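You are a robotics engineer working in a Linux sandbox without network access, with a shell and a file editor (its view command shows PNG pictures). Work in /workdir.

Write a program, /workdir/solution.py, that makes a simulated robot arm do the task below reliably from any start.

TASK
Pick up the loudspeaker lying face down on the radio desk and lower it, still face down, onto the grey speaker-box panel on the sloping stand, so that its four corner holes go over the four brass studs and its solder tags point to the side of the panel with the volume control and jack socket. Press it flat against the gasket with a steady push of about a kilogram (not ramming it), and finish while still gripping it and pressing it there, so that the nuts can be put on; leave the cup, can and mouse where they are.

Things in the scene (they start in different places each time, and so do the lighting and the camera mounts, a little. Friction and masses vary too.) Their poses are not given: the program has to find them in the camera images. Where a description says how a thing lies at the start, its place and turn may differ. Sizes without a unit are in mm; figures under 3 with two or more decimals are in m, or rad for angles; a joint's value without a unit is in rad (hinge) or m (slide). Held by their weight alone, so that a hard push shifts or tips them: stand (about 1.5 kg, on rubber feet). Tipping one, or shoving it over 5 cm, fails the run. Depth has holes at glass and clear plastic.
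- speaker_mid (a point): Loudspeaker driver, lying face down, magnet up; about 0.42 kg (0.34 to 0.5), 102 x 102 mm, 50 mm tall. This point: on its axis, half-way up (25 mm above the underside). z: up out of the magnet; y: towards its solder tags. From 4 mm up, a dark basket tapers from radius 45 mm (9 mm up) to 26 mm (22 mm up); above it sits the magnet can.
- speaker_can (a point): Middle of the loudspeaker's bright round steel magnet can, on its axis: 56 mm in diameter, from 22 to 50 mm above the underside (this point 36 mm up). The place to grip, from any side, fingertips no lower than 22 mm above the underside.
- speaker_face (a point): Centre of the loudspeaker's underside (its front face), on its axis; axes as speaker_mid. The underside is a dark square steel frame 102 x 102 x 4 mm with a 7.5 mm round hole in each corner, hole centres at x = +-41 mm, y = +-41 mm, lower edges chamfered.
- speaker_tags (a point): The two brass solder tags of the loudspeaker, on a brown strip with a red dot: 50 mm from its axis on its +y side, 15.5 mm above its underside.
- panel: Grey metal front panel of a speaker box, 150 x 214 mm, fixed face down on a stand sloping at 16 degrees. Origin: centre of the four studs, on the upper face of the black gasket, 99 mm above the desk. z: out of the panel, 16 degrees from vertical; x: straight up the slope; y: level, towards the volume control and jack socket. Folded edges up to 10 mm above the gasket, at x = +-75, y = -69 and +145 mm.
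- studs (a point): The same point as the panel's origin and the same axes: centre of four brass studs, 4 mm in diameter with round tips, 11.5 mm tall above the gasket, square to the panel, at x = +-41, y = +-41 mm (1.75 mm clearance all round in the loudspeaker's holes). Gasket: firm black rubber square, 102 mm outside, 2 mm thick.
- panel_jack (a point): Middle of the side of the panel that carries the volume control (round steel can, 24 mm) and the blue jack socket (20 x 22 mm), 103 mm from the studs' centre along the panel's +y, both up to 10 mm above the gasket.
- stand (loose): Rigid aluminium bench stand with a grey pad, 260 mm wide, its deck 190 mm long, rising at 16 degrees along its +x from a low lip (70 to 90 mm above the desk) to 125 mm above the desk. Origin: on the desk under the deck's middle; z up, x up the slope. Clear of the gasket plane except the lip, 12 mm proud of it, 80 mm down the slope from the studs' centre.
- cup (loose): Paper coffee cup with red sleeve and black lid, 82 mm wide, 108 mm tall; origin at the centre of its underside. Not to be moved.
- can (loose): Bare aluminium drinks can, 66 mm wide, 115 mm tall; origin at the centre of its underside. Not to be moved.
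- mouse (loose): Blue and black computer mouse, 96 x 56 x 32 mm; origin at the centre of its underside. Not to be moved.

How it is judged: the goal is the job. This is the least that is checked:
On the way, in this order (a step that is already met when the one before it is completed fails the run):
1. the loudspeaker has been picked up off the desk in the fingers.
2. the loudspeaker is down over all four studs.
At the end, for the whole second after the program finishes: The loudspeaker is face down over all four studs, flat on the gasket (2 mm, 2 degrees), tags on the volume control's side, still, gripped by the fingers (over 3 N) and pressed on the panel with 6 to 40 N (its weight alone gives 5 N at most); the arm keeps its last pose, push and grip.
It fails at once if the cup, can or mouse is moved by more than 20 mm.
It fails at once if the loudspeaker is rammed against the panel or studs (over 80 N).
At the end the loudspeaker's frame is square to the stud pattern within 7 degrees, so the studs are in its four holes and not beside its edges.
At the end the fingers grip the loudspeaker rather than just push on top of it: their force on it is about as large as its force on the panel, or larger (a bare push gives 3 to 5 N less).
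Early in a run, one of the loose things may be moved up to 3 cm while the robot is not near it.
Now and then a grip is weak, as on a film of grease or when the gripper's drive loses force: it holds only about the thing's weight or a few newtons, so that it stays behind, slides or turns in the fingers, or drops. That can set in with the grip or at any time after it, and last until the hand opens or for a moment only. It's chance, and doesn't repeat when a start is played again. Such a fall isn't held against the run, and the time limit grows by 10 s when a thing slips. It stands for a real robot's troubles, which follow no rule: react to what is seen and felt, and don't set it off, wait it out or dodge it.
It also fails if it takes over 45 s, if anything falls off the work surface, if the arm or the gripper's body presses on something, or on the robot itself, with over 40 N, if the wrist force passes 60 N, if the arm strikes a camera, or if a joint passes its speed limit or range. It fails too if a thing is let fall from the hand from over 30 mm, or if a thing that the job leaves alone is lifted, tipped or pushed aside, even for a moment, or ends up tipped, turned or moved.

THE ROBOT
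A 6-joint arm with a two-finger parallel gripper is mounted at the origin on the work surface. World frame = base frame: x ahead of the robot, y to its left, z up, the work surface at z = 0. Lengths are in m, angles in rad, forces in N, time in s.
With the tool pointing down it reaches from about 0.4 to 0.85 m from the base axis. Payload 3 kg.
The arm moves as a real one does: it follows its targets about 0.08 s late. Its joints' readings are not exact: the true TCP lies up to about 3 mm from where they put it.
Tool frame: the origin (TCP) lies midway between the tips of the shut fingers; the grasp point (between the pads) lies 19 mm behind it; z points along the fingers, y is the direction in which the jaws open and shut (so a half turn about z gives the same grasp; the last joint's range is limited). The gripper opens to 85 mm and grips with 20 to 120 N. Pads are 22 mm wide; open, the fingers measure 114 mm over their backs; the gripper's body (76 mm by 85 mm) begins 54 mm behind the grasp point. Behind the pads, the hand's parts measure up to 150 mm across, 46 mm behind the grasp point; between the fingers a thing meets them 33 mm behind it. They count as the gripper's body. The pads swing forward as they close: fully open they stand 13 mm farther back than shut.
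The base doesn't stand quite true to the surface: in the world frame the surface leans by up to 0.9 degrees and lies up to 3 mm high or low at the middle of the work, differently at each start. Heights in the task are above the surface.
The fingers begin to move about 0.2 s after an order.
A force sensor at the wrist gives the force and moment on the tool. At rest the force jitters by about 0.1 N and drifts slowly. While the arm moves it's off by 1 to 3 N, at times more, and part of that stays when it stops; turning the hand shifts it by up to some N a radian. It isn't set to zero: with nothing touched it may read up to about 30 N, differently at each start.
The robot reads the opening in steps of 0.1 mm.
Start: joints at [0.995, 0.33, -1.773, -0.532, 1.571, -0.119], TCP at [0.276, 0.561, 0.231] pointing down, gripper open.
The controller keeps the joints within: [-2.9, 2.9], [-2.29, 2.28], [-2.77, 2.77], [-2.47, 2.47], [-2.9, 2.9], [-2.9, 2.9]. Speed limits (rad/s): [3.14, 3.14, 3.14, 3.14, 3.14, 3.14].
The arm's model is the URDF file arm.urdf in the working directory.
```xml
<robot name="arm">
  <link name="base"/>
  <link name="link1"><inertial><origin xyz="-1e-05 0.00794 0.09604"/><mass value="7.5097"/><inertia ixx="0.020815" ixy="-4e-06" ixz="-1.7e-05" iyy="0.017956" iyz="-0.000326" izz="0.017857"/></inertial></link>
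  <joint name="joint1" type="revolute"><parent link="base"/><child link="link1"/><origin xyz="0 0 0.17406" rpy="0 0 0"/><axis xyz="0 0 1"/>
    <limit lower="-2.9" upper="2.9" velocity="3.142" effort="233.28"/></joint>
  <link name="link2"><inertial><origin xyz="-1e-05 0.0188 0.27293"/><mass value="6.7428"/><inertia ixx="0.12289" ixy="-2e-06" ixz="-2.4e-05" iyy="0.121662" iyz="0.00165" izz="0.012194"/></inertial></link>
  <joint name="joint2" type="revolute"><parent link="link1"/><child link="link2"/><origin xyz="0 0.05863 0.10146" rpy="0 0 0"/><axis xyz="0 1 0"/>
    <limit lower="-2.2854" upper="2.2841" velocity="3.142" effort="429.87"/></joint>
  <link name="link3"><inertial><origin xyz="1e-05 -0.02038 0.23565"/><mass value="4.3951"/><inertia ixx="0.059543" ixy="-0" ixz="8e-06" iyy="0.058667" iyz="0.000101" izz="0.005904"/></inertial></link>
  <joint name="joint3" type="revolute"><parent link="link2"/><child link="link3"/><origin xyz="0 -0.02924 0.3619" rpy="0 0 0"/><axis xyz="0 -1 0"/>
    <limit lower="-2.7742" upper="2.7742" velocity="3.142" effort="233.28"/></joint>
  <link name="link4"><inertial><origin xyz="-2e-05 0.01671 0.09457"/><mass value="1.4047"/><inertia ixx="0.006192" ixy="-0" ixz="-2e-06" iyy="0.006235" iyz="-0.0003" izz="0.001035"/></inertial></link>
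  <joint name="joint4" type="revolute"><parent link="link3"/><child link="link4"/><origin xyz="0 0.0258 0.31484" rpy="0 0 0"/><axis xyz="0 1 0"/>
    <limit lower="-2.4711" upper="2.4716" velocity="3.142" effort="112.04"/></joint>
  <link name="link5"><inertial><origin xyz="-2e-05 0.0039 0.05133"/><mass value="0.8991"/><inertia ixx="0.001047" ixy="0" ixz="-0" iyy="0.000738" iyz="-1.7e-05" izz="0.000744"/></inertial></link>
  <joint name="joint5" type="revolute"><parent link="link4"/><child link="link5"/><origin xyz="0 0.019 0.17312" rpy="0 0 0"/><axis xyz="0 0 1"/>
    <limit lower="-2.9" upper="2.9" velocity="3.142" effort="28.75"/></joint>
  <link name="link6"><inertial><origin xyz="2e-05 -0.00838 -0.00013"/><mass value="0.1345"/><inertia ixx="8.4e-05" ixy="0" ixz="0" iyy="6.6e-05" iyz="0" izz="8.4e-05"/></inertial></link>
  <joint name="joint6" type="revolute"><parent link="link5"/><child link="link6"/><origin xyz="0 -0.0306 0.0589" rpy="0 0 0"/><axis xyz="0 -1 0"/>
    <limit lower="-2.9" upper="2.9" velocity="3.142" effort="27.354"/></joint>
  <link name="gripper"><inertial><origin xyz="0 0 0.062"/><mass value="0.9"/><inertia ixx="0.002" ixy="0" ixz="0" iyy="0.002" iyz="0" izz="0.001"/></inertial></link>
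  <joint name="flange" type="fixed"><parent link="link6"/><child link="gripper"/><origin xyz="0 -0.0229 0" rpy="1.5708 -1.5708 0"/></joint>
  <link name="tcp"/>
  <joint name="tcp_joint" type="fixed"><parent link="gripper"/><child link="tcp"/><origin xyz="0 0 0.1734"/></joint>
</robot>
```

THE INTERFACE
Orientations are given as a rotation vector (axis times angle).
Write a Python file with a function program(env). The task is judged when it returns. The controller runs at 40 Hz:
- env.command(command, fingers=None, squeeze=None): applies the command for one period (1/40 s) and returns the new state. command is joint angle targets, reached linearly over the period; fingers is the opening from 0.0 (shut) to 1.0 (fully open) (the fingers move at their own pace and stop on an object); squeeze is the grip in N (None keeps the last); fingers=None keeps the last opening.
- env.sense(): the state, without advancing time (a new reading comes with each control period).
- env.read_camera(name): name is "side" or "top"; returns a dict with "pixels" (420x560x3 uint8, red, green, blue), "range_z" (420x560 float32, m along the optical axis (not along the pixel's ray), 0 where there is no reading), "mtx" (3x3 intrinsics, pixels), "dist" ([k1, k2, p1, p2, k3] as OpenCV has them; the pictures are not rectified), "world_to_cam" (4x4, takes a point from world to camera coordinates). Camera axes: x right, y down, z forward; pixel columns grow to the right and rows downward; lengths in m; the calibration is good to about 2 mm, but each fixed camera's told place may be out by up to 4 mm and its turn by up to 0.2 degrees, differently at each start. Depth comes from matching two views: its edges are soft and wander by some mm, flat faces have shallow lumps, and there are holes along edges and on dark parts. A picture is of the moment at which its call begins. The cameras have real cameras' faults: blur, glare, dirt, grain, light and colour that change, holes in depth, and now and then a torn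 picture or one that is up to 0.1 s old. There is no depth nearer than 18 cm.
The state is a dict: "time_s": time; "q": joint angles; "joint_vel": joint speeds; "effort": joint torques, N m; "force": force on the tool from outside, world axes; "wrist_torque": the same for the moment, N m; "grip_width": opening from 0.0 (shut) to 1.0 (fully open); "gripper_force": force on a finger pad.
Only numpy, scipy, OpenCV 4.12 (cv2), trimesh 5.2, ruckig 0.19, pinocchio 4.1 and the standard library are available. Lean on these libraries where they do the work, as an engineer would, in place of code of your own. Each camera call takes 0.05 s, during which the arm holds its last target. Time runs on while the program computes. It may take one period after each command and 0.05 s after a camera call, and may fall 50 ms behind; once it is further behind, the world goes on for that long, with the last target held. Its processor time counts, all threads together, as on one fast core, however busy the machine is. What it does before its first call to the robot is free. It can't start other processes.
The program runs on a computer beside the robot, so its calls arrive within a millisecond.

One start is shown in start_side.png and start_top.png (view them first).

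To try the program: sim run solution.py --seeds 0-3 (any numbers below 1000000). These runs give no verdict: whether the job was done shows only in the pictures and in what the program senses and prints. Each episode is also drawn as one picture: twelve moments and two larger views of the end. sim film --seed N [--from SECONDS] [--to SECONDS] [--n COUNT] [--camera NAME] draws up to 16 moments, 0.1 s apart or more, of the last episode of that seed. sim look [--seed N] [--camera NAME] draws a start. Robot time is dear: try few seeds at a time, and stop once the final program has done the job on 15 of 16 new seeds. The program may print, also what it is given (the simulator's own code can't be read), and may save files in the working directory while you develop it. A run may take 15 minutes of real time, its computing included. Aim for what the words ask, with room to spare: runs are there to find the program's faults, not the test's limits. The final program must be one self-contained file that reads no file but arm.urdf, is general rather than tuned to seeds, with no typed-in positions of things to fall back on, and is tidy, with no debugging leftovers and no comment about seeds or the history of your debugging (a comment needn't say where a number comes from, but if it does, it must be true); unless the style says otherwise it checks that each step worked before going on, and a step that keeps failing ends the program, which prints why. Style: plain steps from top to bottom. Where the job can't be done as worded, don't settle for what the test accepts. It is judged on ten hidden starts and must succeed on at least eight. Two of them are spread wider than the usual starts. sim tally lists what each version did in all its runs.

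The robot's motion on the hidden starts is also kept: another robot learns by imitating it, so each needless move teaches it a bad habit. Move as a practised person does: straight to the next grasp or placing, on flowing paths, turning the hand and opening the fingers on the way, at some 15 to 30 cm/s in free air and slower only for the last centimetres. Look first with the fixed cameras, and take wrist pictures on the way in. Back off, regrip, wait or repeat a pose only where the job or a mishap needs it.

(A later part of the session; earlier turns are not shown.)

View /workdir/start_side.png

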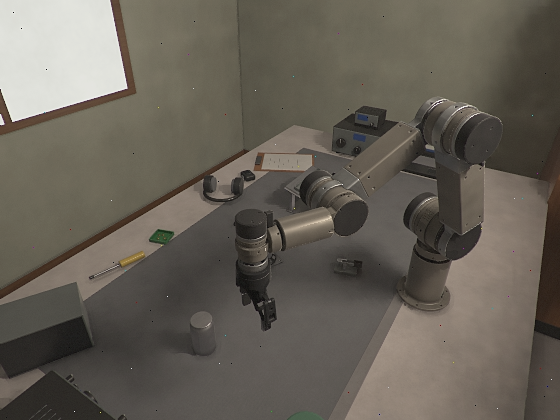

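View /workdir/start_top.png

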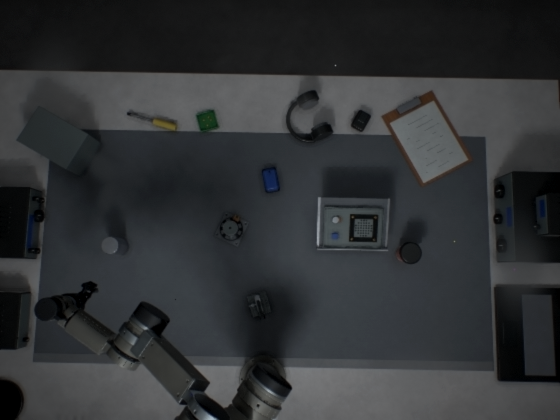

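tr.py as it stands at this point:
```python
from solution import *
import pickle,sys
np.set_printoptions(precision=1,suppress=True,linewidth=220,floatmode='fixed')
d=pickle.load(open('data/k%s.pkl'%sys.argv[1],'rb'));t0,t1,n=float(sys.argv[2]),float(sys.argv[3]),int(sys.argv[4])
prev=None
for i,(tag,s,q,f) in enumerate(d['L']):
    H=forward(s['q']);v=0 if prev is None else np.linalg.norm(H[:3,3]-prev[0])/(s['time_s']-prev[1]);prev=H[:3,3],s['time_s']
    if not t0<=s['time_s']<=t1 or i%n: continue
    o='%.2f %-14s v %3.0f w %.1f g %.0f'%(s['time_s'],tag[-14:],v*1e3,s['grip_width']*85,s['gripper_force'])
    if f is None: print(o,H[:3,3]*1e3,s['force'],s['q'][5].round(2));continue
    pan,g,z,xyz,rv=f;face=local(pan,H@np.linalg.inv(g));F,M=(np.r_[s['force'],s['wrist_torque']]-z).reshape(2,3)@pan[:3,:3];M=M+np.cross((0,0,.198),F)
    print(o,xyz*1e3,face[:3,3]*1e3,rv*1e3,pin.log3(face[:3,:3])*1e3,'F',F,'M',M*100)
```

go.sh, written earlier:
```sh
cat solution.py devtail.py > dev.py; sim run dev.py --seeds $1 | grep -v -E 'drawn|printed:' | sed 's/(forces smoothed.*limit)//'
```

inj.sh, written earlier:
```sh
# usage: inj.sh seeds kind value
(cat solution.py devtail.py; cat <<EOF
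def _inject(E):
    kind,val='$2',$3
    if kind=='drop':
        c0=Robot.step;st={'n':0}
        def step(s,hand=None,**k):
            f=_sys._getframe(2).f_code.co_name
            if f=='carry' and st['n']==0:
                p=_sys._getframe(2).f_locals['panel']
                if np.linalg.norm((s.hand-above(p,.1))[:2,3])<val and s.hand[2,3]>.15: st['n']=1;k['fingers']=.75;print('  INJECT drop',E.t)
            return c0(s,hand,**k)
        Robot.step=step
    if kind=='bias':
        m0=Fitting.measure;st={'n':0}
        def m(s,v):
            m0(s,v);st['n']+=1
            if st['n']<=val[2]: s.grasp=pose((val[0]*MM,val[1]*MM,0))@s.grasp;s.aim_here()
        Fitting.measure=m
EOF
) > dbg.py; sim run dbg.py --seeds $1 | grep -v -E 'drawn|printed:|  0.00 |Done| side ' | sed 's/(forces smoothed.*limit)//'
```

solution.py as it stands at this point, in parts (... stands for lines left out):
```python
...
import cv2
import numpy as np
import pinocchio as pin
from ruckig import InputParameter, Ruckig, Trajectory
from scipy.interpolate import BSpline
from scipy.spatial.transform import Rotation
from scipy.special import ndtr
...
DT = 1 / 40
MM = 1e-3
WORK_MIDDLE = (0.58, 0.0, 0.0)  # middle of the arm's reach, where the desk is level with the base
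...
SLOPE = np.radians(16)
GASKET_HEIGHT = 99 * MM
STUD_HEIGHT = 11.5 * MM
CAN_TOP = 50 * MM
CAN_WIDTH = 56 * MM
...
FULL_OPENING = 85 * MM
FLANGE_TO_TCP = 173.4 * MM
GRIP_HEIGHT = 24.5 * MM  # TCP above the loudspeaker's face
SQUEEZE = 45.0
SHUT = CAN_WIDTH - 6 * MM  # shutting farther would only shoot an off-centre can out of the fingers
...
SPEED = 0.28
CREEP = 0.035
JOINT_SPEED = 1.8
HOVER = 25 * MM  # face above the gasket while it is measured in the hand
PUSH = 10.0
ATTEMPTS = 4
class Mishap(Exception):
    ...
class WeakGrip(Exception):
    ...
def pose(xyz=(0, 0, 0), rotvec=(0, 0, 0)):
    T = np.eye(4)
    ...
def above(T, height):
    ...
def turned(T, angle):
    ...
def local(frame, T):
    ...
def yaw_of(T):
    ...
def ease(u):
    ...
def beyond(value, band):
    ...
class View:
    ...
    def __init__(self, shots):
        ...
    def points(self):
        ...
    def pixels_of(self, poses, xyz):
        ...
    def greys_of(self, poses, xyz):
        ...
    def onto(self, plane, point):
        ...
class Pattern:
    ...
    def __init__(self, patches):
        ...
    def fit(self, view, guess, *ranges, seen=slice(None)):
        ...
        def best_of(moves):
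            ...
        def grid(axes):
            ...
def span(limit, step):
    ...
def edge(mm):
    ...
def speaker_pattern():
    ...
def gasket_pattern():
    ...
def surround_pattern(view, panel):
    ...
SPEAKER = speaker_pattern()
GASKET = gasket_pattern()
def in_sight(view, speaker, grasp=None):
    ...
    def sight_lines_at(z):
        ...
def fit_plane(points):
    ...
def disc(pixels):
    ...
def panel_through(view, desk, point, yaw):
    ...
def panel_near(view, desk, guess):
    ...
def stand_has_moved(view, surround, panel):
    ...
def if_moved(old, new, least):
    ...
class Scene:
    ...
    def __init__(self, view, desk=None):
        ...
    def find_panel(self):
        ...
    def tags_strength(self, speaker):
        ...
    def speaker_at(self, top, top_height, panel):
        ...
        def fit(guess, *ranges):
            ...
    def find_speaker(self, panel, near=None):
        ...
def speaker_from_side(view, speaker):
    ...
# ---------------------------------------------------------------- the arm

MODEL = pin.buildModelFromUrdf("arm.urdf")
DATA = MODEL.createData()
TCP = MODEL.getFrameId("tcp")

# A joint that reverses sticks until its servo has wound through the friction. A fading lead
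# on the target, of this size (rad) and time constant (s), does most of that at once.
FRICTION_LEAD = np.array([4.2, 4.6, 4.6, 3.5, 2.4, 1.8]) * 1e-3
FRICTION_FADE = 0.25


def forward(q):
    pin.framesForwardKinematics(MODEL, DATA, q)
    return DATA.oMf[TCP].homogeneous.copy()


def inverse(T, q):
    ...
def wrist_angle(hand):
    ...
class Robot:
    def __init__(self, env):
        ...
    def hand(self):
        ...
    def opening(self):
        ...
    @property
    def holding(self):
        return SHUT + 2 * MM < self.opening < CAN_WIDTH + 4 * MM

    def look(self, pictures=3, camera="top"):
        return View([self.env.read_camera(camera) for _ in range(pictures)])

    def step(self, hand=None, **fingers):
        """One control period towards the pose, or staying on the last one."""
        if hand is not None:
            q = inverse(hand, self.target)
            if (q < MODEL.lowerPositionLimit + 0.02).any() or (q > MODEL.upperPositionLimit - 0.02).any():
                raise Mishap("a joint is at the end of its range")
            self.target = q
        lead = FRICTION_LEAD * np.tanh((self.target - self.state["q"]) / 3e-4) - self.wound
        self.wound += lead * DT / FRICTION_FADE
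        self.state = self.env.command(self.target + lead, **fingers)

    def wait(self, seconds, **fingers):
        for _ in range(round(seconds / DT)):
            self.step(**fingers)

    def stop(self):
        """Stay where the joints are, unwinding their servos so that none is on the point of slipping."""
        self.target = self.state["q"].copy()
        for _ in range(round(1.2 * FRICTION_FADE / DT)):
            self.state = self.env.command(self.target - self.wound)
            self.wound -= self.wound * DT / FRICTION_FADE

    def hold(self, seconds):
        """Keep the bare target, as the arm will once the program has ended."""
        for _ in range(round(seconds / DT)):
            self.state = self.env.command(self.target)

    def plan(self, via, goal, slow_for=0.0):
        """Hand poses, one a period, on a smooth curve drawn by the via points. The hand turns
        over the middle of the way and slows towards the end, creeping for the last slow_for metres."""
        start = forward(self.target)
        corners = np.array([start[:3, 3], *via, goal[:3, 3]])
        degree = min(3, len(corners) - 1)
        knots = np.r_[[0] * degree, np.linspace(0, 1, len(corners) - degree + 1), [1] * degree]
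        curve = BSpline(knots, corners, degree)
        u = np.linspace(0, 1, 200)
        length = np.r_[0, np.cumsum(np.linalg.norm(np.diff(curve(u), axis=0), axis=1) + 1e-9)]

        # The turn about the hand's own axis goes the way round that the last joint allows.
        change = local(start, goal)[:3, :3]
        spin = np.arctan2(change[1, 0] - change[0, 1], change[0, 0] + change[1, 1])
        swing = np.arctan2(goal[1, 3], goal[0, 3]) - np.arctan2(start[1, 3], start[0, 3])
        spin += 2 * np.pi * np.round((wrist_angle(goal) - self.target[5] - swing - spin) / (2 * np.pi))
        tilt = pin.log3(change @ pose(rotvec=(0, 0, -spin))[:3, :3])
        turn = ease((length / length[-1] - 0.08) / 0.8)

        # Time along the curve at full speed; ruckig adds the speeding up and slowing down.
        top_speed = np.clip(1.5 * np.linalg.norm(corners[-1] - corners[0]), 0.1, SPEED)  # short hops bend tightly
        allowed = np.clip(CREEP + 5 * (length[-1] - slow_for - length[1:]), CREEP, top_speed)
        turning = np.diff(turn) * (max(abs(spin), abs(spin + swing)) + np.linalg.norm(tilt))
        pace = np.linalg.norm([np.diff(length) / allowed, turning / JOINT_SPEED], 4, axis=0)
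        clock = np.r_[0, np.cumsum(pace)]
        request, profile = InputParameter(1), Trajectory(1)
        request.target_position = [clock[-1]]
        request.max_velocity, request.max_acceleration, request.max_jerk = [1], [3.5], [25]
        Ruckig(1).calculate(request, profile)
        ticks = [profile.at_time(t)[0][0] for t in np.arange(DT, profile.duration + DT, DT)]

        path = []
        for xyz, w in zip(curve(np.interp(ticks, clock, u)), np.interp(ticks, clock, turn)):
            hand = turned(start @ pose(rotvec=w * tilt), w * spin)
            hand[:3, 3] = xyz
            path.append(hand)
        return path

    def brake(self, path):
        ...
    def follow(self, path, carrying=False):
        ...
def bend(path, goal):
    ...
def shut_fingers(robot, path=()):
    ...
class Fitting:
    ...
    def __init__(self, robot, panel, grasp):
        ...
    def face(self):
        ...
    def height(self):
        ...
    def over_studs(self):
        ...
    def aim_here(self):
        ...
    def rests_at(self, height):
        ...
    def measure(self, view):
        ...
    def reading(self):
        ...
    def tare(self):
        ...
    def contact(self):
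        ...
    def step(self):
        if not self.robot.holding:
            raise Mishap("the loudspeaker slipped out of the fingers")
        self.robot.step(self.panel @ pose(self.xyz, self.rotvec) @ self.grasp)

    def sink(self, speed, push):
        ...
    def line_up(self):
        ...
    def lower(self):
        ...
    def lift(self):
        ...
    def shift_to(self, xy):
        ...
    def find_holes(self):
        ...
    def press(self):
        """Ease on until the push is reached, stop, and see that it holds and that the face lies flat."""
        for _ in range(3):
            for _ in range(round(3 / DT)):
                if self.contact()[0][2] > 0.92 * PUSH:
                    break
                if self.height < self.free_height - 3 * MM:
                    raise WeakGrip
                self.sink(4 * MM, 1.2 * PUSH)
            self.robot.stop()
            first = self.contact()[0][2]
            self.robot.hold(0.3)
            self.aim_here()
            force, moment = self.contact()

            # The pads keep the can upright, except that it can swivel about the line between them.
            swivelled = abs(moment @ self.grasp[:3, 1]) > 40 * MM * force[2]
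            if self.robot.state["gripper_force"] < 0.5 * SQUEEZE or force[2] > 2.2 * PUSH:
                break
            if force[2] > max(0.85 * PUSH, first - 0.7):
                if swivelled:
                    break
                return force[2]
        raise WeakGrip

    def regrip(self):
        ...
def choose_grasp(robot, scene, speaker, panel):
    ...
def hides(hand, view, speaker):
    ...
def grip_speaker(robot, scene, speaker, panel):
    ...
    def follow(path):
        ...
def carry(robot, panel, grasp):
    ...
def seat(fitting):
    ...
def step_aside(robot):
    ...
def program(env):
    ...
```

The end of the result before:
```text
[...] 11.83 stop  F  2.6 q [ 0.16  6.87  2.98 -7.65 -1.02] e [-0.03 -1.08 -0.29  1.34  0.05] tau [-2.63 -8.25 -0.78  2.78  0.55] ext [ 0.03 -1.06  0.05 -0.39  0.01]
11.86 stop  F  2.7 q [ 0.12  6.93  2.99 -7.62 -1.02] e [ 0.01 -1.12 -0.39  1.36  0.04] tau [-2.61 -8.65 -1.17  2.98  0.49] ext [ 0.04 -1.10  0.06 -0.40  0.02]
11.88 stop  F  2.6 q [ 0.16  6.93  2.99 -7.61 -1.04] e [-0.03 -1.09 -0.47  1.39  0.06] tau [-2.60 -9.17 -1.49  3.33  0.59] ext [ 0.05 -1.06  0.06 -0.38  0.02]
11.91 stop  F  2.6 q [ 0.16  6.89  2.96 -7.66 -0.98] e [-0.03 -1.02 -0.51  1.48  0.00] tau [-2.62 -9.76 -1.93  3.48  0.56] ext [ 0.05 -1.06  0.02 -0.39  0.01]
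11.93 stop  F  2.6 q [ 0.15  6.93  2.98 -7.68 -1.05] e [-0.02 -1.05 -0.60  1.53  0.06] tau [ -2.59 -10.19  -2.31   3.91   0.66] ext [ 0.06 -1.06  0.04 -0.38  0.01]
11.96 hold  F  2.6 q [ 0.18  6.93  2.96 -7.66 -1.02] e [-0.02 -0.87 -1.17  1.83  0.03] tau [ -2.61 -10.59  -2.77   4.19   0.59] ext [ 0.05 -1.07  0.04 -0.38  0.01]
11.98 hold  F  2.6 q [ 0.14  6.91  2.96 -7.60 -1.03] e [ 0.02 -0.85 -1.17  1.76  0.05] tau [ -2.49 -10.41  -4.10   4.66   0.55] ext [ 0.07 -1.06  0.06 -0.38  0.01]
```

```bash
cd /workdir && cat > idf.py <<'E'
from solution import *
import pickle,sys,glob,os
import matplotlib
E
cat > idf.py <<'E'
from solution import *
import pickle,sys,glob,os
np.set_printoptions(precision=2,suppress=True,linewidth=220)
files=sorted(glob.glob('data/k*.pkl'),key=os.path.getmtime)[-30:]
S=[]
for fn in files:
    L=pickle.load(open(fn,'rb'))['L']
    S.append([(l[0],l[1]['time_s'],l[1]['q'],l[2],l[1]['effort']) for l in L])
pickle.dump(S,open('S.pkl','wb'))
N=16
for j in (0,1,2,3,4):
    X=[];Y=[]
    for L in S:
        t=np.array([l[1] for l in L]);q=np.array([l[2][j] for l in L]);c=np.array([l[3][j] for l in L]);u=np.array([l[4][j] for l in L])
        for i in range(N+2,len(L)):
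            if abs(t[i]-t[i-N-1]-(N+1)*DT)>.01: continue
            if np.ptp(q[i-6:i+1])>.15e-3: continue
            dc=np.diff(c[i-N-1:i+1])[::-1]*1e3
            if abs(dc).max()>8: continue
            X.append(np.r_[dc[:8],(c[i-2]-q[i-3:i+1].mean())*1e3]);Y.append(u[i]-u[i-1])
    X=np.array(X);Y=np.array(Y);w=np.linalg.lstsq(X,Y,rcond=None)[0]
    print(j+1,len(Y),'step resp',np.cumsum(w[:8]),'Ki',w[8]/DT,'res',(Y-X@w).std(),Y.std())
    e=X[:,8];r=(Y-X[:,:8]@w[:8])/DT
    print('   ',[(a,round(r[(abs(e)>a)&(abs(e)<b)]@np.sign(e[(abs(e)>a)&(abs(e)<b)])/max(1,((abs(e)>a)&(abs(e)<b)).sum()),2)) for a,b in zip([0,.2,.4,.7,1,1.5,2,3],[.2,.4,.7,1,1.5,2,3,6])])
E
python idf.py
```

```text
1 3783 step resp [0.22 2.74 3.17 2.95 2.67 2.47 2.33 2.22] Ki 6.306506904365843 res 0.6023408285988597 1.2602365872933925
    [(0, np.float64(0.4)), (0.2, np.float64(1.87)), (0.4, np.float64(3.79)), (0.7, np.float64(3.7)), (1, np.float64(2.45)), (1.5, np.float64(12.69)), (2, np.float64(21.17)), (3, np.float64(35.67))]
2 1146 step resp [0.85 5.11 6.31 6.43 6.37 6.25 6.1  5.99] Ki 14.837563828784045 res 0.5397045654681721 2.1609693774207153
    [(0, np.float64(1.61)), (0.2, np.float64(2.07)), (0.4, np.float64(11.53)), (0.7, np.float64(21.57)), (1, np.float64(22.74)), (1.5, np.float64(26.49)), (2, np.float64(19.69)), (3, np.float64(52.37))]
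3 2081 step resp [0.33 2.13 2.73 2.88 2.91 2.89 2.9  2.92] Ki 8.605903093745772 res 0.4301799557302608 1.7941882288448576
    [(0, np.float64(0.45)), (0.2, np.float64(2.53)), (0.4, np.float64(4.98)), (0.7, np.float64(6.68)), (1, np.float64(6.9)), (1.5, np.float64(13.19)), (2, np.float64(20.96)), (3, np.float64(37.16))]
4 1103 step resp [0.1  0.75 1.08 1.24 1.33 1.4  1.44 1.45] Ki 3.2907202121030634 res 0.14743030408838242 0.6501867709048564
    [(0, np.float64(0.11)), (0.2, np.float64(1.31)), (0.4, np.float64(3.14)), (0.7, np.float64(4.62)), (1, np.float64(4.19)), (1.5, np.float64(3.83)), (2, np.float64(6.29)), (3, np.float64(16.85))]
5 7147 step resp [0.02 0.16 0.25 0.29 0.31 0.32 0.33 0.34] Ki 0.4332753444747506 res 0.07165220364811509 0.1187095467068537
    [(0, np.float64(0.12)), (0.2, np.float64(0.36)), (0.4, np.float64(0.57)), (0.7, np.float64(0.87)), (1, np.float64(1.28)), (1.5, np.float64(1.18)), (2, np.float64(1.54)), (3, np.float64(1.16))]
```

```bash
cd /workdir && cat > idf2.py <<'E'
from solution import *
import pickle,sys,glob,os
np.set_printoptions(precision=2,suppress=True,linewidth=220)
files=sorted(glob.glob('data/k*.pkl'),key=os.path.getmtime)[-45:]
LL=[pickle.load(open(fn,'rb'))['L'] for fn in files]
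for j in (1,2,3):
    X=[];Y=[];F=[]
    for L in LL:
        t=np.array([l[1]['time_s'] for l in L]);q=np.array([l[1]['q'][j] for l in L]);c=np.array([l[2][j] for l in L]);u=np.array([l[1]['effort'][j] for l in L])
        for i in range(12,len(L)):
            if L[i][3] is None or abs(t[i]-t[i-9]-9*DT)>.01 or not L[i][3][2].any(): continue
            if np.ptp(q[i-5:i+1])>.15e-3: continue
            dc=np.diff(c[i-9:i+1])[::-1]*1e3
            X.append(np.r_[dc[:6],(c[i-2]-q[i-3:i+1].mean())*1e3]);Y.append(u[i]-u[i-1]);F.append(np.linalg.norm(L[i][1]['force']-L[i][3][2][:3]))
    X,Y,F=map(np.array,(X,Y,F))
    for a,b in zip([0,2,4,6,8,11],[2,4,6,8,11,40]):
        m=(F>a)&(F<b)
        if m.sum()<15: continue
        w=np.linalg.lstsq(X[m],Y[m],rcond=None)[0]
        print(j+1,a,b,m.sum(),'step',np.cumsum(w[:6]),'Ki %.1f'%(w[6]/DT),'res %.2f'%(Y[m]-X[m]@w).std())
E
python idf2.py
```

```text
2 0 2 34 step [0.85 5.15 6.15 6.08 5.79 5.58] Ki 22.3 res 0.12
2 2 4 99 step [0.81 5.08 6.1  6.04 5.77 5.53] Ki 22.1 res 0.60
2 6 8 54 step [0.68 4.61 5.9  5.92 5.81 5.48] Ki 5.3 res 0.59
2 8 11 192 step [0.76 4.82 6.14 6.34 6.22 6.07] Ki -0.4 res 0.71
2 11 40 433 step [0.89 5.13 6.49 6.67 6.6  6.5 ] Ki -0.3 res 0.28
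3 0 2 458 step [0.26 2.08 2.66 2.81 2.83 2.83] Ki 11.8 res 0.45
3 2 4 120 step [0.32 2.13 2.7  2.71 2.72 2.69] Ki 11.9 res 0.39
3 4 6 41 step [0.3  2.1  2.84 3.17 3.21 3.4 ] Ki 6.4 res 0.50
3 6 8 72 step [0.29 1.99 2.68 2.86 2.92 3.02] Ki 1.0 res 0.21
3 8 11 250 step [0.34 2.16 2.89 3.12 3.17 3.22] Ki 2.1 res 0.25
3 11 40 562 step [0.34 2.09 2.85 3.11 3.19 3.22] Ki 0.3 res 0.16
4 0 2 59 step [0.09 0.74 1.03 1.17 1.24 1.28] Ki 6.3 res 0.15
4 2 4 104 step [0.09 0.73 1.03 1.17 1.24 1.29] Ki 5.9 res 0.11
4 6 8 37 step [0.09 0.75 1.17 1.36 1.46 1.5 ] Ki 1.4 res 0.17
4 8 11 174 step [0.11 0.75 1.13 1.35 1.45 1.53] Ki 0.4 res 0.09
4 11 40 421 step [0.06 0.69 1.07 1.28 1.38 1.43] Ki 0.2 res 0.09
```

```bash
cd /workdir && python - <<'E'
s=open('solution.py').read()
def rep(a,b):
    global s
    assert s.count(a)==1,a
    s=s.replace(a,b)
i=s.index('    def stop(self):');j=s.index('    def plan(self')
s=s[:i]+'''    def stop_pressing_on(self):
        """Aim at where the joints are, with their servos unwound so that none is on the point of slipping."""
        self.target = self.state["q"].copy()

'''[:0]+'''    def hold(self, seconds):
        """Keep one fixed command, as the arm will once the program has ended. It unwinds the
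        servos most of the way, so that no joint is left on the point of slipping."""
        for _ in range(round(seconds / DT)):
            self.state = self.env.command(self.target - 0.75 * self.wound)

'''+s[j:]
rep('''            self.robot.stop()
            first = self.contact()[0][2]
''','''            self.robot.target = self.robot.state["q"].copy()
            self.robot.hold(0.2)
            first = self.contact()[0][2]
''')
rep('''# on the target, of this size (rad) and time constant (s), does most of that at once.
''','''# on the target, of this size (rad) and time constant (s), does most of that at once.
# Against a contact force above PRESSING the servos wind no further and act as springs.
''')
rep('FRICTION_FADE = 0.25\n','FRICTION_FADE = 0.25\nPRESSING = 6.0\n')
rep('def step(self, hand=None, **fingers):','def step(self, hand=None, pressing=False, **fingers):')
rep('''        self.wound += lead * DT / FRICTION_FADE
''','''        if not pressing:
            self.wound += lead * DT / FRICTION_FADE
''')
rep('''        self.robot.step(self.panel @ pose(self.xyz, self.rotvec) @ self.grasp)
''','''        pressing = np.linalg.norm(self.contact()[0]) > PRESSING
        self.robot.step(self.panel @ pose(self.xyz, self.rotvec) @ self.grasp, pressing)
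''')
open('solution.py','w').write(s)
E
sed -i 's/def step(s,hand=None,\*\*k)/def step(s,hand=None,*a,**k)/; s/return c0(s,hand,\*\*k)/return c0(s,hand,*a,**k)/' inj.sh
sh go.sh 32; sh go.sh 16-17;  sh inj.sh 24 drop 0.03
```

```text
seed 32: ran (12.99 s, 0.27 s of it while the program computed)
  peaks : {'wrist_N': 17.9, 'joint_speed': 0.49}
      2.44 speaker_at [487.3  85.6  -0.3] yaw -108.9 0.90 tilt 0.3
      3.14 side [ 4.6 -0.5] along -2.8
      4.62 panel [ 547.4 -234.1   98.4] yaw -5.0 0.99
      7.62 measure [-0.4 -0.2 25.1] yaw 0.0 -> [-1.   5.2 25.1] yaw 0.3 0.86
      10.64 press 9.982196769177426 [-0.   0.1  0.7] yaw -0.0 tilt [ 0. -0.] F [-4.4  4.2 10. ] cop [ 26.7 -46.4] w 54.4 g 49
      after: Fz [10.1 10.  10.  10.  10.2 10.1 10.1 10.1 10.1 10.1]  [-0.   0.1  0.7] yaw -0.0 tilt [ 0. -0.] F [-4.4  4.3 10.1] cop [ 27.5 -46.9] w 54.4 g 49
      key 7159
1 run
seed 16: ran (13.81 s, 0.31 s of it while the program computed)
  peaks : {'wrist_N': 15.27, 'joint_speed': 0.37}
      2.38 speaker_at [667.3 175.4  -1.6] yaw 114.0 0.78 tilt 0.5
      3.08 side [10.  2.] along -4.9
      4.56 panel [ 606.2 -381.4  102.2] yaw -4.4 0.98
      8.08 measure [-0.2 -0.1 25.2] yaw -0.1 -> [ 0.5 -6.4 25.2] yaw -0.2 0.90
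      11.46 press 10.86362409491187 [ 0.3 -0.2 -0.9] yaw 0.0 tilt [-0. -0.] F [-3.8  1.7 10.9] cop [ 9.2 55.7] w 54.6 g 49
      after: Fz [10.9 10.9 10.9 10.9 10.9 10.9 10.9 10.9 10.8 11. ]  [ 0.3 -0.1 -0.9] yaw 0.0 tilt [-0. -0.] F [-4.   1.7 11. ] cop [10.9 53.3] w 54.6 g 49
      key 9591
seed 17: ran (14.37 s, 0.14 s of it while the program computed)
  peaks : {'wrist_N': 10.17, 'joint_speed': 0.24}
      3.09 speaker_at [ 553.4 -278.8   -3.8] yaw -41.3 0.87 tilt 0.8
      3.94 side [11.9 -8.6] along -13.0
      5.72 panel [627.8 101.5 100.5] yaw -3.8 0.99
      8.54 measure [-0.2 -0.3 25.1] yaw 0.0 -> [-10.2   3.3  25.1] yaw -0.5 0.85
      12.02 press 10.55326033774041 [ 0.2  0.  -1.7] yaw 0.0 tilt [ 0. -0.] F [-5.6 -1.5 10.6] cop [ 8.3 -1.7] w 54.4 g 50
      after: Fz [10.5 10.6 10.5 10.6 10.6 10.6 10.6 10.7 10.6 10.4]  [ 0.2  0.  -1.7] yaw 0.0 tilt [ 0.  -0.1] F [-5.7 -1.5 10.4] cop [10.2  1.6] w 54.4 g 50
      key 22076
2 run
seed 24: ran (20.12 s, 0.45 s of it while the program computed)
  peaks : {'wrist_N': 13.97, 'joint_speed': 0.56}
      2.30 speaker_at [640.4 104.7   1.9] yaw -83.5 0.80 tilt 0.9
      4.80 panel [ 536.7 -141.4   96.7] yaw 0.1 0.99
      INJECT drop 6.825
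    Mishap: the loudspeaker slipped out of the fingers.
      8.85 panel None 0.51
      8.85 speaker_at [ 516.3 -135.    96.9] yaw -0.4 0.92 tilt 8.0
      9.68 speaker_at [ 516.5 -135.    94.6] yaw -0.4 0.92 tilt 8.0
      12.10 panel None 0.48
      14.25 measure [-0.1 -0.5 25.6] yaw -0.0 -> [-6.7  3.9 25.6] yaw 1.0 0.87
      17.20 lower None [ 0.1 -0.1 -1.7] yaw 0.0 tilt [-0. -0.] F [-1.4 -0.7  3.4] cop [28.2 45.1] w 54.6 g 49
      17.77 press 9.896553242327277 [ 0.2 -0.1 -1.9] yaw 0.0 tilt [-0. -0.] F [-4.7 -1.1  9.9] cop [28.4 46.4] w 54.6 g 49
      after: Fz [ 9.9 10.  10.  10.  10.1  9.9 10.   9.9  9.8 10. ]  [ 0.2 -0.1 -1.9] yaw 0.0 tilt [-0. -0.] F [-4.6 -1.  10. ] cop [23.8 47.1] w 54.6 g 49
      key 3384
1 run
```

```bash
cd /workdir && python - <<'E'
s=open('inj.sh').read()
s=s.replace("    if kind=='bias':","""    if kind=='early':
        p0=Fitting.press;h0=Robot.hold
        def p(s):
            globals()['PUSH']=val;return p0(s)
        def h(s,t):
            globals()['PUSH']=10.;h0(s,t);print('  hold',_cur['f'].contact()[0])
        Fitting.press=p;Robot.hold=h
    if kind=='bias':""")
open('inj.sh','w').write(s)
E
sh inj.sh 32-33 early 5.0
```

```text
seed 32: ran (19.55 s, 0.3 s of it while the program computed)
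  peaks : {'wrist_N': 22.57, 'joint_speed': 0.49}
      2.48 speaker_at [487.4  85.7  -0.3] yaw -108.7 0.90 tilt 0.3
      4.65 panel [ 547.4 -234.1   98.4] yaw -5.1 0.99
      7.65 measure [-0.4 -0.2 25.1] yaw 0.0 -> [-3.8  5.4 25.1] yaw 0.3 0.90
      10.38 lower None [-1.8  0.6  6.4] yaw -0.0 tilt [0.  0.1] F [-1.1  0.4 10.3] cop [49.1 -8.5] w 54.1 g 53
    Stopped short of the gasket; feeling for the holes.
      10.38 measure [-1.8  0.6 11.5] yaw -0.0 -> [-0.   0.6 11.5] yaw 0.1 0.90
      10.80 lift None [ 0.5  0.1 14.6] yaw 0.1 tilt [0. 0.] F [ 4.1  0.8 -0.8] cop [11.7 71.4] w 54.1 g 52
      10.95 shift_to False [ 0.2 -0.2 15.6] yaw 0.1 tilt [0. 0.] F [5.2 4.1 0.2] cop [125.8 157.4] w 54.1 g 53
      12.43 lower None [-0.7  0.2 11.9] yaw 0.3 tilt [-0.  0.] F [-2.2  2.4  9.9] cop [42.3  6.2] w 54.1 g 54
      12.43 measure [-0.7  0.2  0. ] yaw 0.3 -> [-3.1 -0.5  0. ] yaw 0.3 0.91
      hold [-2.1  2.4  9.9]
      hold [-2.2  2.3  9.9]
      13.07 press raised; score 0.91
    The can gives in the fingers; taking hold afresh.
      14.93 lift None [-3.2 -0.1  3.3] yaw 0.3 tilt [0. 0.] F [ 0.1 -0.1 -0.2] cop [-17.7   9.3] w 54.4 g 48
      15.03 regrip None [-3.  -0.1  4.4] yaw 0.3 tilt [-0.  0.] F [ 0. -0.  0.] cop [-4.7  3.7] w 54.4 g 48
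      15.72 lower None [-3.1 -0.7  0.3] yaw 0.3 tilt [0. 0.] F [-2.8  0.8  4.8] cop [35.8 39.5] w 54.4 g 49
      hold [-1.9  0.7  4.6]
      hold [-1.8  0.9  4.5]
      hold [-6.9  3.8 14.2]
      hold [-6.9  3.9 14.1]
      17.20 press 14.145879557378194 [-3.1 -0.7  0.1] yaw 0.3 tilt [-0. -0.] F [-6.9  3.9 14.1] cop [18.7  9.9] w 54.4 g 50
      after: Fz [14.1 14.2 14.1 14.2 14.1 14.1 14.1 14.1 14.2 14.1]  [-3.1 -0.7  0.2] yaw 0.3 tilt [-0. -0.] F [-6.9  3.8 14.1] cop [18.  10.8] w 54.4 g 50
      key 7159
seed 33: ran (13.05 s, 0.1 s of it while the program computed)
  peaks : {'wrist_N': 16.43, 'joint_speed': 0.44}
      2.12 speaker_at [533.4 163.4  -0.2] yaw -88.1 0.73 tilt 0.8
      4.28 panel [ 658.3 -171.4   98.9] yaw -7.2 0.99
      7.17 measure [-0.1  0.5 25.2] yaw -0.0 -> [-5.9 -1.2 25.2] yaw 0.6 0.93
      8.85 lower None [0.1 0.  7.1] yaw 0.0 tilt [ 0. -0.] F [-1.4 -0.1  3.2] cop [18.1 50. ] w 54.0 g 52
      hold [-2.5 -0.4  5.3]
      hold [-2.6 -0.3  5.4]
      hold [-4.8 -0.8 10.1]
      hold [-4.6 -0.8 10.1]
      10.70 press 10.095445247002761 [ 0.1 -0.1  5.9] yaw 0.0 tilt [ 0.  -0.1] F [-4.6 -0.8 10.1] cop [29.9 32.7] w 54.0 g 53
      after: Fz [10.1 10.2 10.  10.2 10.1 10.1 10.1 10.  10.  10.1]  [ 0.1 -0.1  5.8] yaw 0.0 tilt [ 0.  -0.1] F [-4.6 -0.7 10.1] cop [29.8 30.4] w 54.0 g 53
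      key 1037
2 run
```

```bash
cd /workdir && cat hv.py; python hv.py 7159 1037; python tr.py 7159 4.4 10.5 6 | cut -c1-200; python tr.py 1037 6.5 10.7 6 | cut -c1-200
```

View /workdir/pics/t.png

```text
from solution import *
import pickle,sys
rows=[]
for k in sys.argv[1:]:
    d=pickle.load(open('data/k%s.pkl'%k,'rb'));P=d['P'];L=d['L'];ts=sorted({t for t,_ in P});row=[]
    for t in ts:
        sh=[p for tt,p in P if tt==t]
        l=[l for l in L if l[1]['time_s']<=t]
        nxt=[l for l in L if l[1]['time_s']>t and l[3] is not None]
        if not l or len(sh)<3 or not(l[-1][3] or 'tare' in l[-1][0]): continue
        pan,g=(nxt[0] if nxt else l[-1])[3][:2];S=forward(l[-1][1]['q'])@np.linalg.inv(g);v=View(sh[:3])
        y,x=np.mgrid[-75:75:.4,-75:75:.4];z=np.interp(np.hypot(x,y),[26,45,46],[22,9,4])
        u,w=v.pixels_of(S[None],np.c_[x.ravel(),y.ravel(),z.ravel()]*MM)
        I=cv2.remap(v.rgb,u.reshape(x.shape),w.reshape(x.shape),cv2.INTER_CUBIC);I=cv2.normalize(np.sqrt(I.clip(0)),None,0,255,cv2.NORM_MINMAX).astype('uint8')[:,:,::-1].copy()
        for a in(-41,41):
            for b in(-41,41): cv2.circle(I,(int((a+75)*2.5),int((b+75)*2.5)),16,(0,0,255),1)
        cv2.putText(I,'%s %.1f'%(k,t),(5,15),0,.5,(0,255,255));row.append(I)
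    row=row[:1]+row[-1:]
    H=forward(L[-1][1]['q']);c=d['side'];p=c['mtx']@c['world_to_cam'][:3]@H[:,3];p=p[:2]/p[2]
    I=cv2.resize(cv2.getRectSubPix(c['pixels'],(62,62),tuple(p)),(375,375),interpolation=cv2.INTER_CUBIC);row.append(cv2.normalize(np.sqrt(I.astype('f4')),None,0,255,cv2.NORM_MINMAX).astype('uint8')[:,:,::-1])
    row+=[row[0]*0]*(3-len(row));rows.append(np.hstack(row))
if len(rows)%2: rows.append(rows[0]*0)
cv2.imwrite('pics/t.png',np.vstack([np.hstack(rows[i:i+2]) for i in range(0,len(rows),2)]))
4.47 r/shut_fingers v   2 w 67.5 g 0 [487.2  85.7  24.3] [ 7.0 -4.7 12.0] 1.92
4.62 r/shut_fingers v   2 w 55.6 g 3 [487.2  85.8  24.3] [ 2.4 -3.1 17.5] 1.92
4.83 carry/follow   v   7 w 54.4 g 48 [487.6  85.7  24.8] [ 6.6 -5.6  7.4] 1.92
4.97 carry/follow   v 113 w 54.4 g 48 [488.3  85.7  33.6] [ 8.2 -5.0  7.5] 1.92
5.12 carry/follow   v 234 w 54.4 g 48 [488.1  85.3  61.9] [ 6.7 -4.9  8.0] 1.92
5.28 carry/follow   v 269 w 54.4 g 48 [488.6  84.0 102.3] [ 7.0 -5.0  9.4] 1.86
5.42 carry/follow   v 234 w 54.4 g 48 [488.1  78.7 139.2] [ 7.6 -4.3  9.7] 1.72
5.58 carry/follow   v 201 w 54.4 g 48 [488.8  63.7 167.0] [ 6.3 -3.9  8.5] 1.53
5.72 carry/follow   v 181 w 54.4 g 48 [491.4  39.6 183.6] [ 7.2 -5.5  9.3] 1.31
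5.88 carry/follow   v 184 w 54.4 g 48 [493.7  14.5 192.0] [ 7.3 -4.8  9.0] 1.08
6.03 carry/follow   v 174 w 54.4 g 48 [496.3 -11.1 197.6] [ 6.2 -3.6  8.3] 0.85
6.17 carry/follow   v 170 w 54.4 g 48 [498.9 -36.8 202.1] [ 6.9 -5.7  9.1] 0.62
6.33 carry/follow   v 182 w 54.4 g 48 [501.3 -63.2 205.5] [ 7.4 -4.4  8.6] 0.39
6.47 carry/follow   v 192 w 54.4 g 48 [503.9 -91.1 207.9] [ 6.4 -4.9  9.3] 0.16
6.62 carry/follow   v 222 w 54.4 g 48 [ 506.2 -121.6  207.9] [ 7.2 -5.2 10.8] -0.06
6.78 carry/follow   v 251 w 54.8 g 28 [ 509.3 -156.8  206.0] [ 6.6 -4.3  9.6] -0.28
6.92 carry/follow   v 276 w 54.1 g 52 [ 513.9 -196.2  199.6] [ 6.2 -5.7  9.9] -0.43
7.08 carry/follow   v 215 w 54.1 g 53 [ 521.9 -226.7  179.6] [ 6.7 -7.3  8.8] -0.49
7.22 carry/follow   v 109 w 54.1 g 53 [ 527.6 -232.2  158.5] [ 7.3 -5.4  8.2] -0.49
7.38 carry/follow   v  42 w 54.1 g 53 [ 530.4 -234.2  149.2] [ 6.5 -5.6  8.6] -0.49
7.53 carry/follow   v  14 w 54.1 g 53 [ 532.5 -233.6  146.3] [ 6.7 -5.4  8.8] -0.49
7.83 tare           v   3 w 54.1 g 53 [-3.4  5.6 25.0] [-3.5  5.9 25.0] [0.0 0.0 4.4] [0.3 0.4 5.0] F [ 9.4 -4.6  6.5] M [ 81.0 205.0   1.7]
7.97 line_up/sink   v   8 w 54.1 g 53 [-3.2  5.4 23.9] [-3.5  5.9 24.8] [0.0 0.0 4.2] [0.3 0.5 4.9] F [-0.5  0.1 -0.4] M [-0.0 -2.9 -0.1]
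8.12 line_up/sink   v  18 w 54.1 g 53 [-2.3  3.8 21.6] [-2.6  5.2 22.8] [0.0 0.0 3.0] [ 0.1 -0.1  5.0] F [-0.1  0.2  0.2] M [-3.9 -2.8  0.8]
8.28 line_up/sink   v  25 w 54.1 g 53 [-1.1  1.8 19.4] [-1.5  3.6 20.4] [0.0 0.0 1.4] [-0.0  0.3  4.2] F [ 0.1  0.1 -0.1] M [-3.4 -0.9 -0.3]
8.43 line_up/sink   v  21 w 54.1 g 53 [-0.1  0.2 17.1] [-0.5  1.0 18.2] [0.0 0.0 0.2] [-0.7  0.4  1.5] F [-0.3 -0.1  0.1] M [-5.2 -3.4  1.2]
8.57 t/g/lower/sink v  13 w 54.1 g 53 [ 0.0  0.0 15.1] [ 0.0  0.1 16.1] [0.0 0.0 0.0] [ 0.2 -0.2 -0.6] F [ 0.4  0.3 -0.1] M [-4.4  5.5  2.5]
8.72 t/g/lower/sink v  14 w 54.1 g 53 [ 0.0  0.0 13.3] [-0.0 -0.1 14.2] [0.0 0.0 0.0] [ 0.3 -0.1 -0.6] F [ 0.3  0.1 -0.0] M [0.4 6.4 1.0]
8.88 t/g/lower/sink v  11 w 54.1 g 53 [ 0.0  0.0 11.5] [-0.0 -0.3 12.5] [0.0 0.0 0.0] [ 0.2 -0.3 -0.6] F [ 0.4 -0.0  0.1] M [2.6 3.6 1.9]
9.03 t/g/lower/sink v  11 w 54.1 g 53 [0.0 0.0 9.7] [-0.1 -0.6 10.7] [0.0 0.0 0.1] [ 0.2 -0.5 -0.7] F [0.7 1.0 0.4] M [ 1.6 -0.8  6.3]
9.18 t/g/lower/sink v  13 w 54.1 g 53 [0.0 0.0 7.9] [-0.0 -0.0  8.8] [0.0 0.0 0.5] [ 0.6 -0.3 -0.4] F [ 0.1  0.2 -0.1] M [-2.5  2.5  0.4]
9.32 t/g/lower/sink v   2 w 54.1 g 53 [-0.2  0.0  7.4] [0.1 0.0 7.7] [0.0 0.0 0.5] [ 0.4 -0.8  0.1] F [-3.5  0.5  6.5] M [  4.6 -15.5   4.3]
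9.47 t/g/lower/sink v  17 w 54.1 g 53 [-0.5 -0.0  7.2] [-0.7  0.4  7.3] [0.0 0.0 0.5] [ 0.9 -0.0 -0.1] F [ 1.0 -1.0  3.5] M [ -7.1 -32.6  -5.7]
9.62 t/g/lower/sink v   3 w 54.1 g 53 [-0.5 -0.1  7.0] [-1.0  0.4  6.9] [0.0 0.0 0.5] [ 1.1  0.7 -0.3] F [-1.8 -0.3  8.6] M [ -3.3 -44.4  -1.0]
9.78 t/g/lower/sink v   9 w 54.1 g 53 [-0.7 -0.1  6.9] [-0.9  0.3  6.9] [0.0 0.0 0.5] [ 0.8  0.0 -0.2] F [-2.6  1.4  9.2] M [  6.8 -35.9   5.7]
9.93 t/g/lower/sink v   1 w 54.1 g 53 [-1.1  0.2  6.9] [-0.7  0.3  7.1] [0.0 0.0 0.6] [ 0.6 -0.5 -0.2] F [-2.8  2.4  8.5] M [  6.7 -32.0   7.5]
10.07 t/g/lower/sink v   9 w 54.1 g 53 [-1.0  0.2  6.6] [-1.6  0.6  6.7] [0.0 0.0 0.7] [ 0.6  0.3 -0.2] F [1.0 0.4 6.8] M [ -4.7 -36.7   1.4]
10.22 t/g/lower/sink v   1 w 54.1 g 53 [-1.0  0.2  6.6] [-1.8  0.6  6.4] [0.0 0.0 0.7] [ 0.7  0.9 -0.4] F [-1.1  0.4 10.3] M [ -3.0 -45.0  -0.9]
10.38 t/g/lower/sink v   2 w 54.1 g 53 [-1.1  0.2  6.6] [-1.8  0.6  6.4] [0.0 0.0 0.7] [ 0.7  0.9 -0.3] F [-1.1  0.4 10.3] M [ -3.0 -47.1   1.4]
6.58 carry/follow   v 242 w 54.4 g 49 [ 632.2 -155.2  185.8] [ 1.2 -1.3 13.9] -0.24
6.72 carry/follow   v 126 w 54.4 g 49 [ 639.9 -163.8  162.9] [ 1.3  0.6 12.2] -0.25
6.88 carry/follow   v  55 w 54.4 g 49 [ 643.8 -165.3  151.6] [ 0.8  0.8 12.3] -0.25
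7.03 carry/follow   v  21 w 54.4 g 49 [ 645.0 -167.6  147.5] [ 1.1  0.1 12.3] -0.25
7.17 wait           v   9 w 54.0 g 52 [ 645.3 -168.9  146.8] [ 0.4  0.2 11.6] -0.26
7.47 line_up/sink   v   2 w 54.0 g 52 [-5.8 -1.7 24.3] [-6.1 -1.6 24.9] [ 0.0  0.0 10.6] [ 0.3  0.7 10.5] F [ 0.0  0.0 -0.0] M [-1.6  2.0  1.8]
7.62 line_up/sink   v  17 w 54.0 g 52 [-4.4 -1.3 22.0] [-5.3 -1.9 23.2] [0.0 0.0 8.0] [ 0.1 -0.1 10.5] F [ 0.2 -0.1 -0.2] M [ 2.1  5.1 -0.8]
7.78 line_up/sink   v  23 w 54.0 g 52 [-2.2 -0.7 19.8] [-3.4 -2.0 20.9] [0.0 0.0 4.1] [ 0.3 -0.2  5.8] F [0.4 0.5 0.0] M [-11.9   5.2  -0.3]
7.92 line_up/sink   v  22 w 54.0 g 52 [-0.4 -0.1 17.5] [-1.1 -0.4 18.8] [0.0 0.0 0.8] [ 1.0 -0.9  2.6] F [0.5 0.5 0.2] M [-10.0   7.7   0.0]
8.07 t/g/lower/sink v  20 w 54.0 g 52 [ 0.0  0.0 15.4] [-0.3  0.5 16.1] [0.0 0.0 0.0] [1.9 0.8 0.6] F [0.2 0.5 0.2] M [-6.1  2.8 -1.3]
8.22 t/g/lower/sink v  12 w 54.0 g 52 [ 0.0  0.0 13.6] [ 0.1 -0.1 14.5] [0.0 0.0 0.0] [ 0.2 -0.2  0.1] F [ 0.3  0.2 -0.0] M [-5.0  2.9  0.4]
8.38 t/g/lower/sink v  12 w 54.0 g 52 [ 0.0  0.0 11.8] [ 0.0 -0.2 12.7] [0.0 0.0 0.0] [ 0.2 -0.1 -0.1] F [0.4 0.2 0.3] M [-4.5  9.1  0.8]
8.53 t/g/lower/sink v  15 w 54.0 g 52 [ 0.0  0.0 10.0] [ 0.0  0.0 10.9] [0.0 0.0 0.0] [ 0.3 -0.1  0.2] F [ 0.2  0.5 -0.0] M [-9.2  1.9  0.0]
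8.68 t/g/lower/sink v  12 w 54.0 g 52 [0.0 0.0 8.2] [0.0 0.1 9.1] [0.0 0.0 0.0] [ 0.4 -0.2  0.3] F [0.6 0.2 0.3] M [-3.7  8.4  0.4]
8.82 t/g/lower/sink v  10 w 54.0 g 52 [0.0 0.0 6.4] [0.1 0.0 7.3] [0.0 0.0 0.0] [ 0.4 -0.2  0.3] F [-0.7  0.1  1.8] M [6.0 1.9 4.1]
8.97 g/press/h/hold v   1 w 54.0 g 52 [0.0 0.0 6.5] [ 0.1 -0.0  6.6] [0.0 0.0 0.0] [ 0.2 -0.6  0.3] F [-2.8 -0.3  5.2] M [ 19.6 -17.1   6.3]
9.12 g/press/h/hold v   2 w 54.0 g 52 [0.0 0.0 6.5] [ 0.1 -0.0  6.6] [0.0 0.0 0.0] [ 0.2 -0.6  0.4] F [-2.6 -0.4  5.4] M [ 22.8 -14.5   8.3]
9.28 g/press/h/hold v   1 w 54.0 g 52 [0.0 0.0 6.5] [ 0.1 -0.0  6.6] [0.0 0.0 0.0] [ 0.2 -0.6  0.4] F [-2.6 -0.3  5.4] M [ 20.0 -12.2   9.1]
9.43 p/g/press/sink v   1 w 54.0 g 52 [ 0.1 -0.0  6.6] [ 0.2 -0.1  6.7] [ 0.2 -0.6  0.3] [ 0.2 -0.7  0.4] F [-2.5 -0.4  5.4] M [ 22.1 -12.9   8.1]
9.57 p/g/press/sink v   1 w 54.0 g 52 [ 0.1 -0.0  6.3] [ 0.1 -0.0  6.6] [ 0.2 -0.6  0.3] [ 0.2 -0.6  0.3] F [-2.5 -0.4  5.3] M [ 21.3 -13.1   9.1]
9.72 p/g/press/sink v   0 w 54.0 g 52 [ 0.1 -0.0  5.9] [ 0.1 -0.1  6.6] [ 0.2 -0.6  0.3] [ 0.2 -0.6  0.4] F [-2.4 -0.4  5.3] M [ 22.1 -11.6   7.9]
9.88 p/g/press/sink v   1 w 54.0 g 52 [ 0.1 -0.0  5.6] [ 0.2 -0.0  6.7] [ 0.2 -0.6  0.3] [ 0.2 -0.6  0.4] F [-2.6 -0.5  5.4] M [ 24.3 -12.8   8.2]
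10.03 p/g/press/sink v   3 w 54.0 g 52 [ 0.1 -0.0  5.2] [ 0.1 -0.0  6.6] [ 0.2 -0.6  0.3] [ 0.2 -0.6  0.4] F [-2.7 -0.3  5.5] M [ 20.9 -15.3   6.3]
10.18 p/g/press/sink v   8 w 54.0 g 53 [ 0.1 -0.0  4.9] [ 0.1 -0.1  6.0] [ 0.2 -0.6  0.3] [ 0.0 -1.1  0.3] F [-4.4 -0.7  9.1] M [ 28.4 -22.8  13.3]
10.32 g/press/h/hold v   1 w 54.0 g 53 [ 0.1 -0.0  4.9] [ 0.1 -0.1  5.8] [ 0.2 -0.6  0.3] [ 0.1 -1.1  0.4] F [-4.8 -0.8 10.1] M [ 29.3 -27.9  11.9]
10.47 g/press/h/hold v   2 w 54.0 g 53 [ 0.1 -0.0  4.9] [ 0.0 -0.1  5.8] [ 0.2 -0.6  0.3] [ 0.1 -1.1  0.4] F [-4.8 -0.8 10.2] M [ 30.5 -27.6  12.2]
10.62 g/press/h/hold v   1 w 54.0 g 53 [ 0.1 -0.0  4.9] [ 0.1 -0.1  5.8] [ 0.2 -0.6  0.3] [ 0.1 -1.1  0.4] F [-4.7 -0.8 10.1] M [ 29.8 -26.8  13.4]
```

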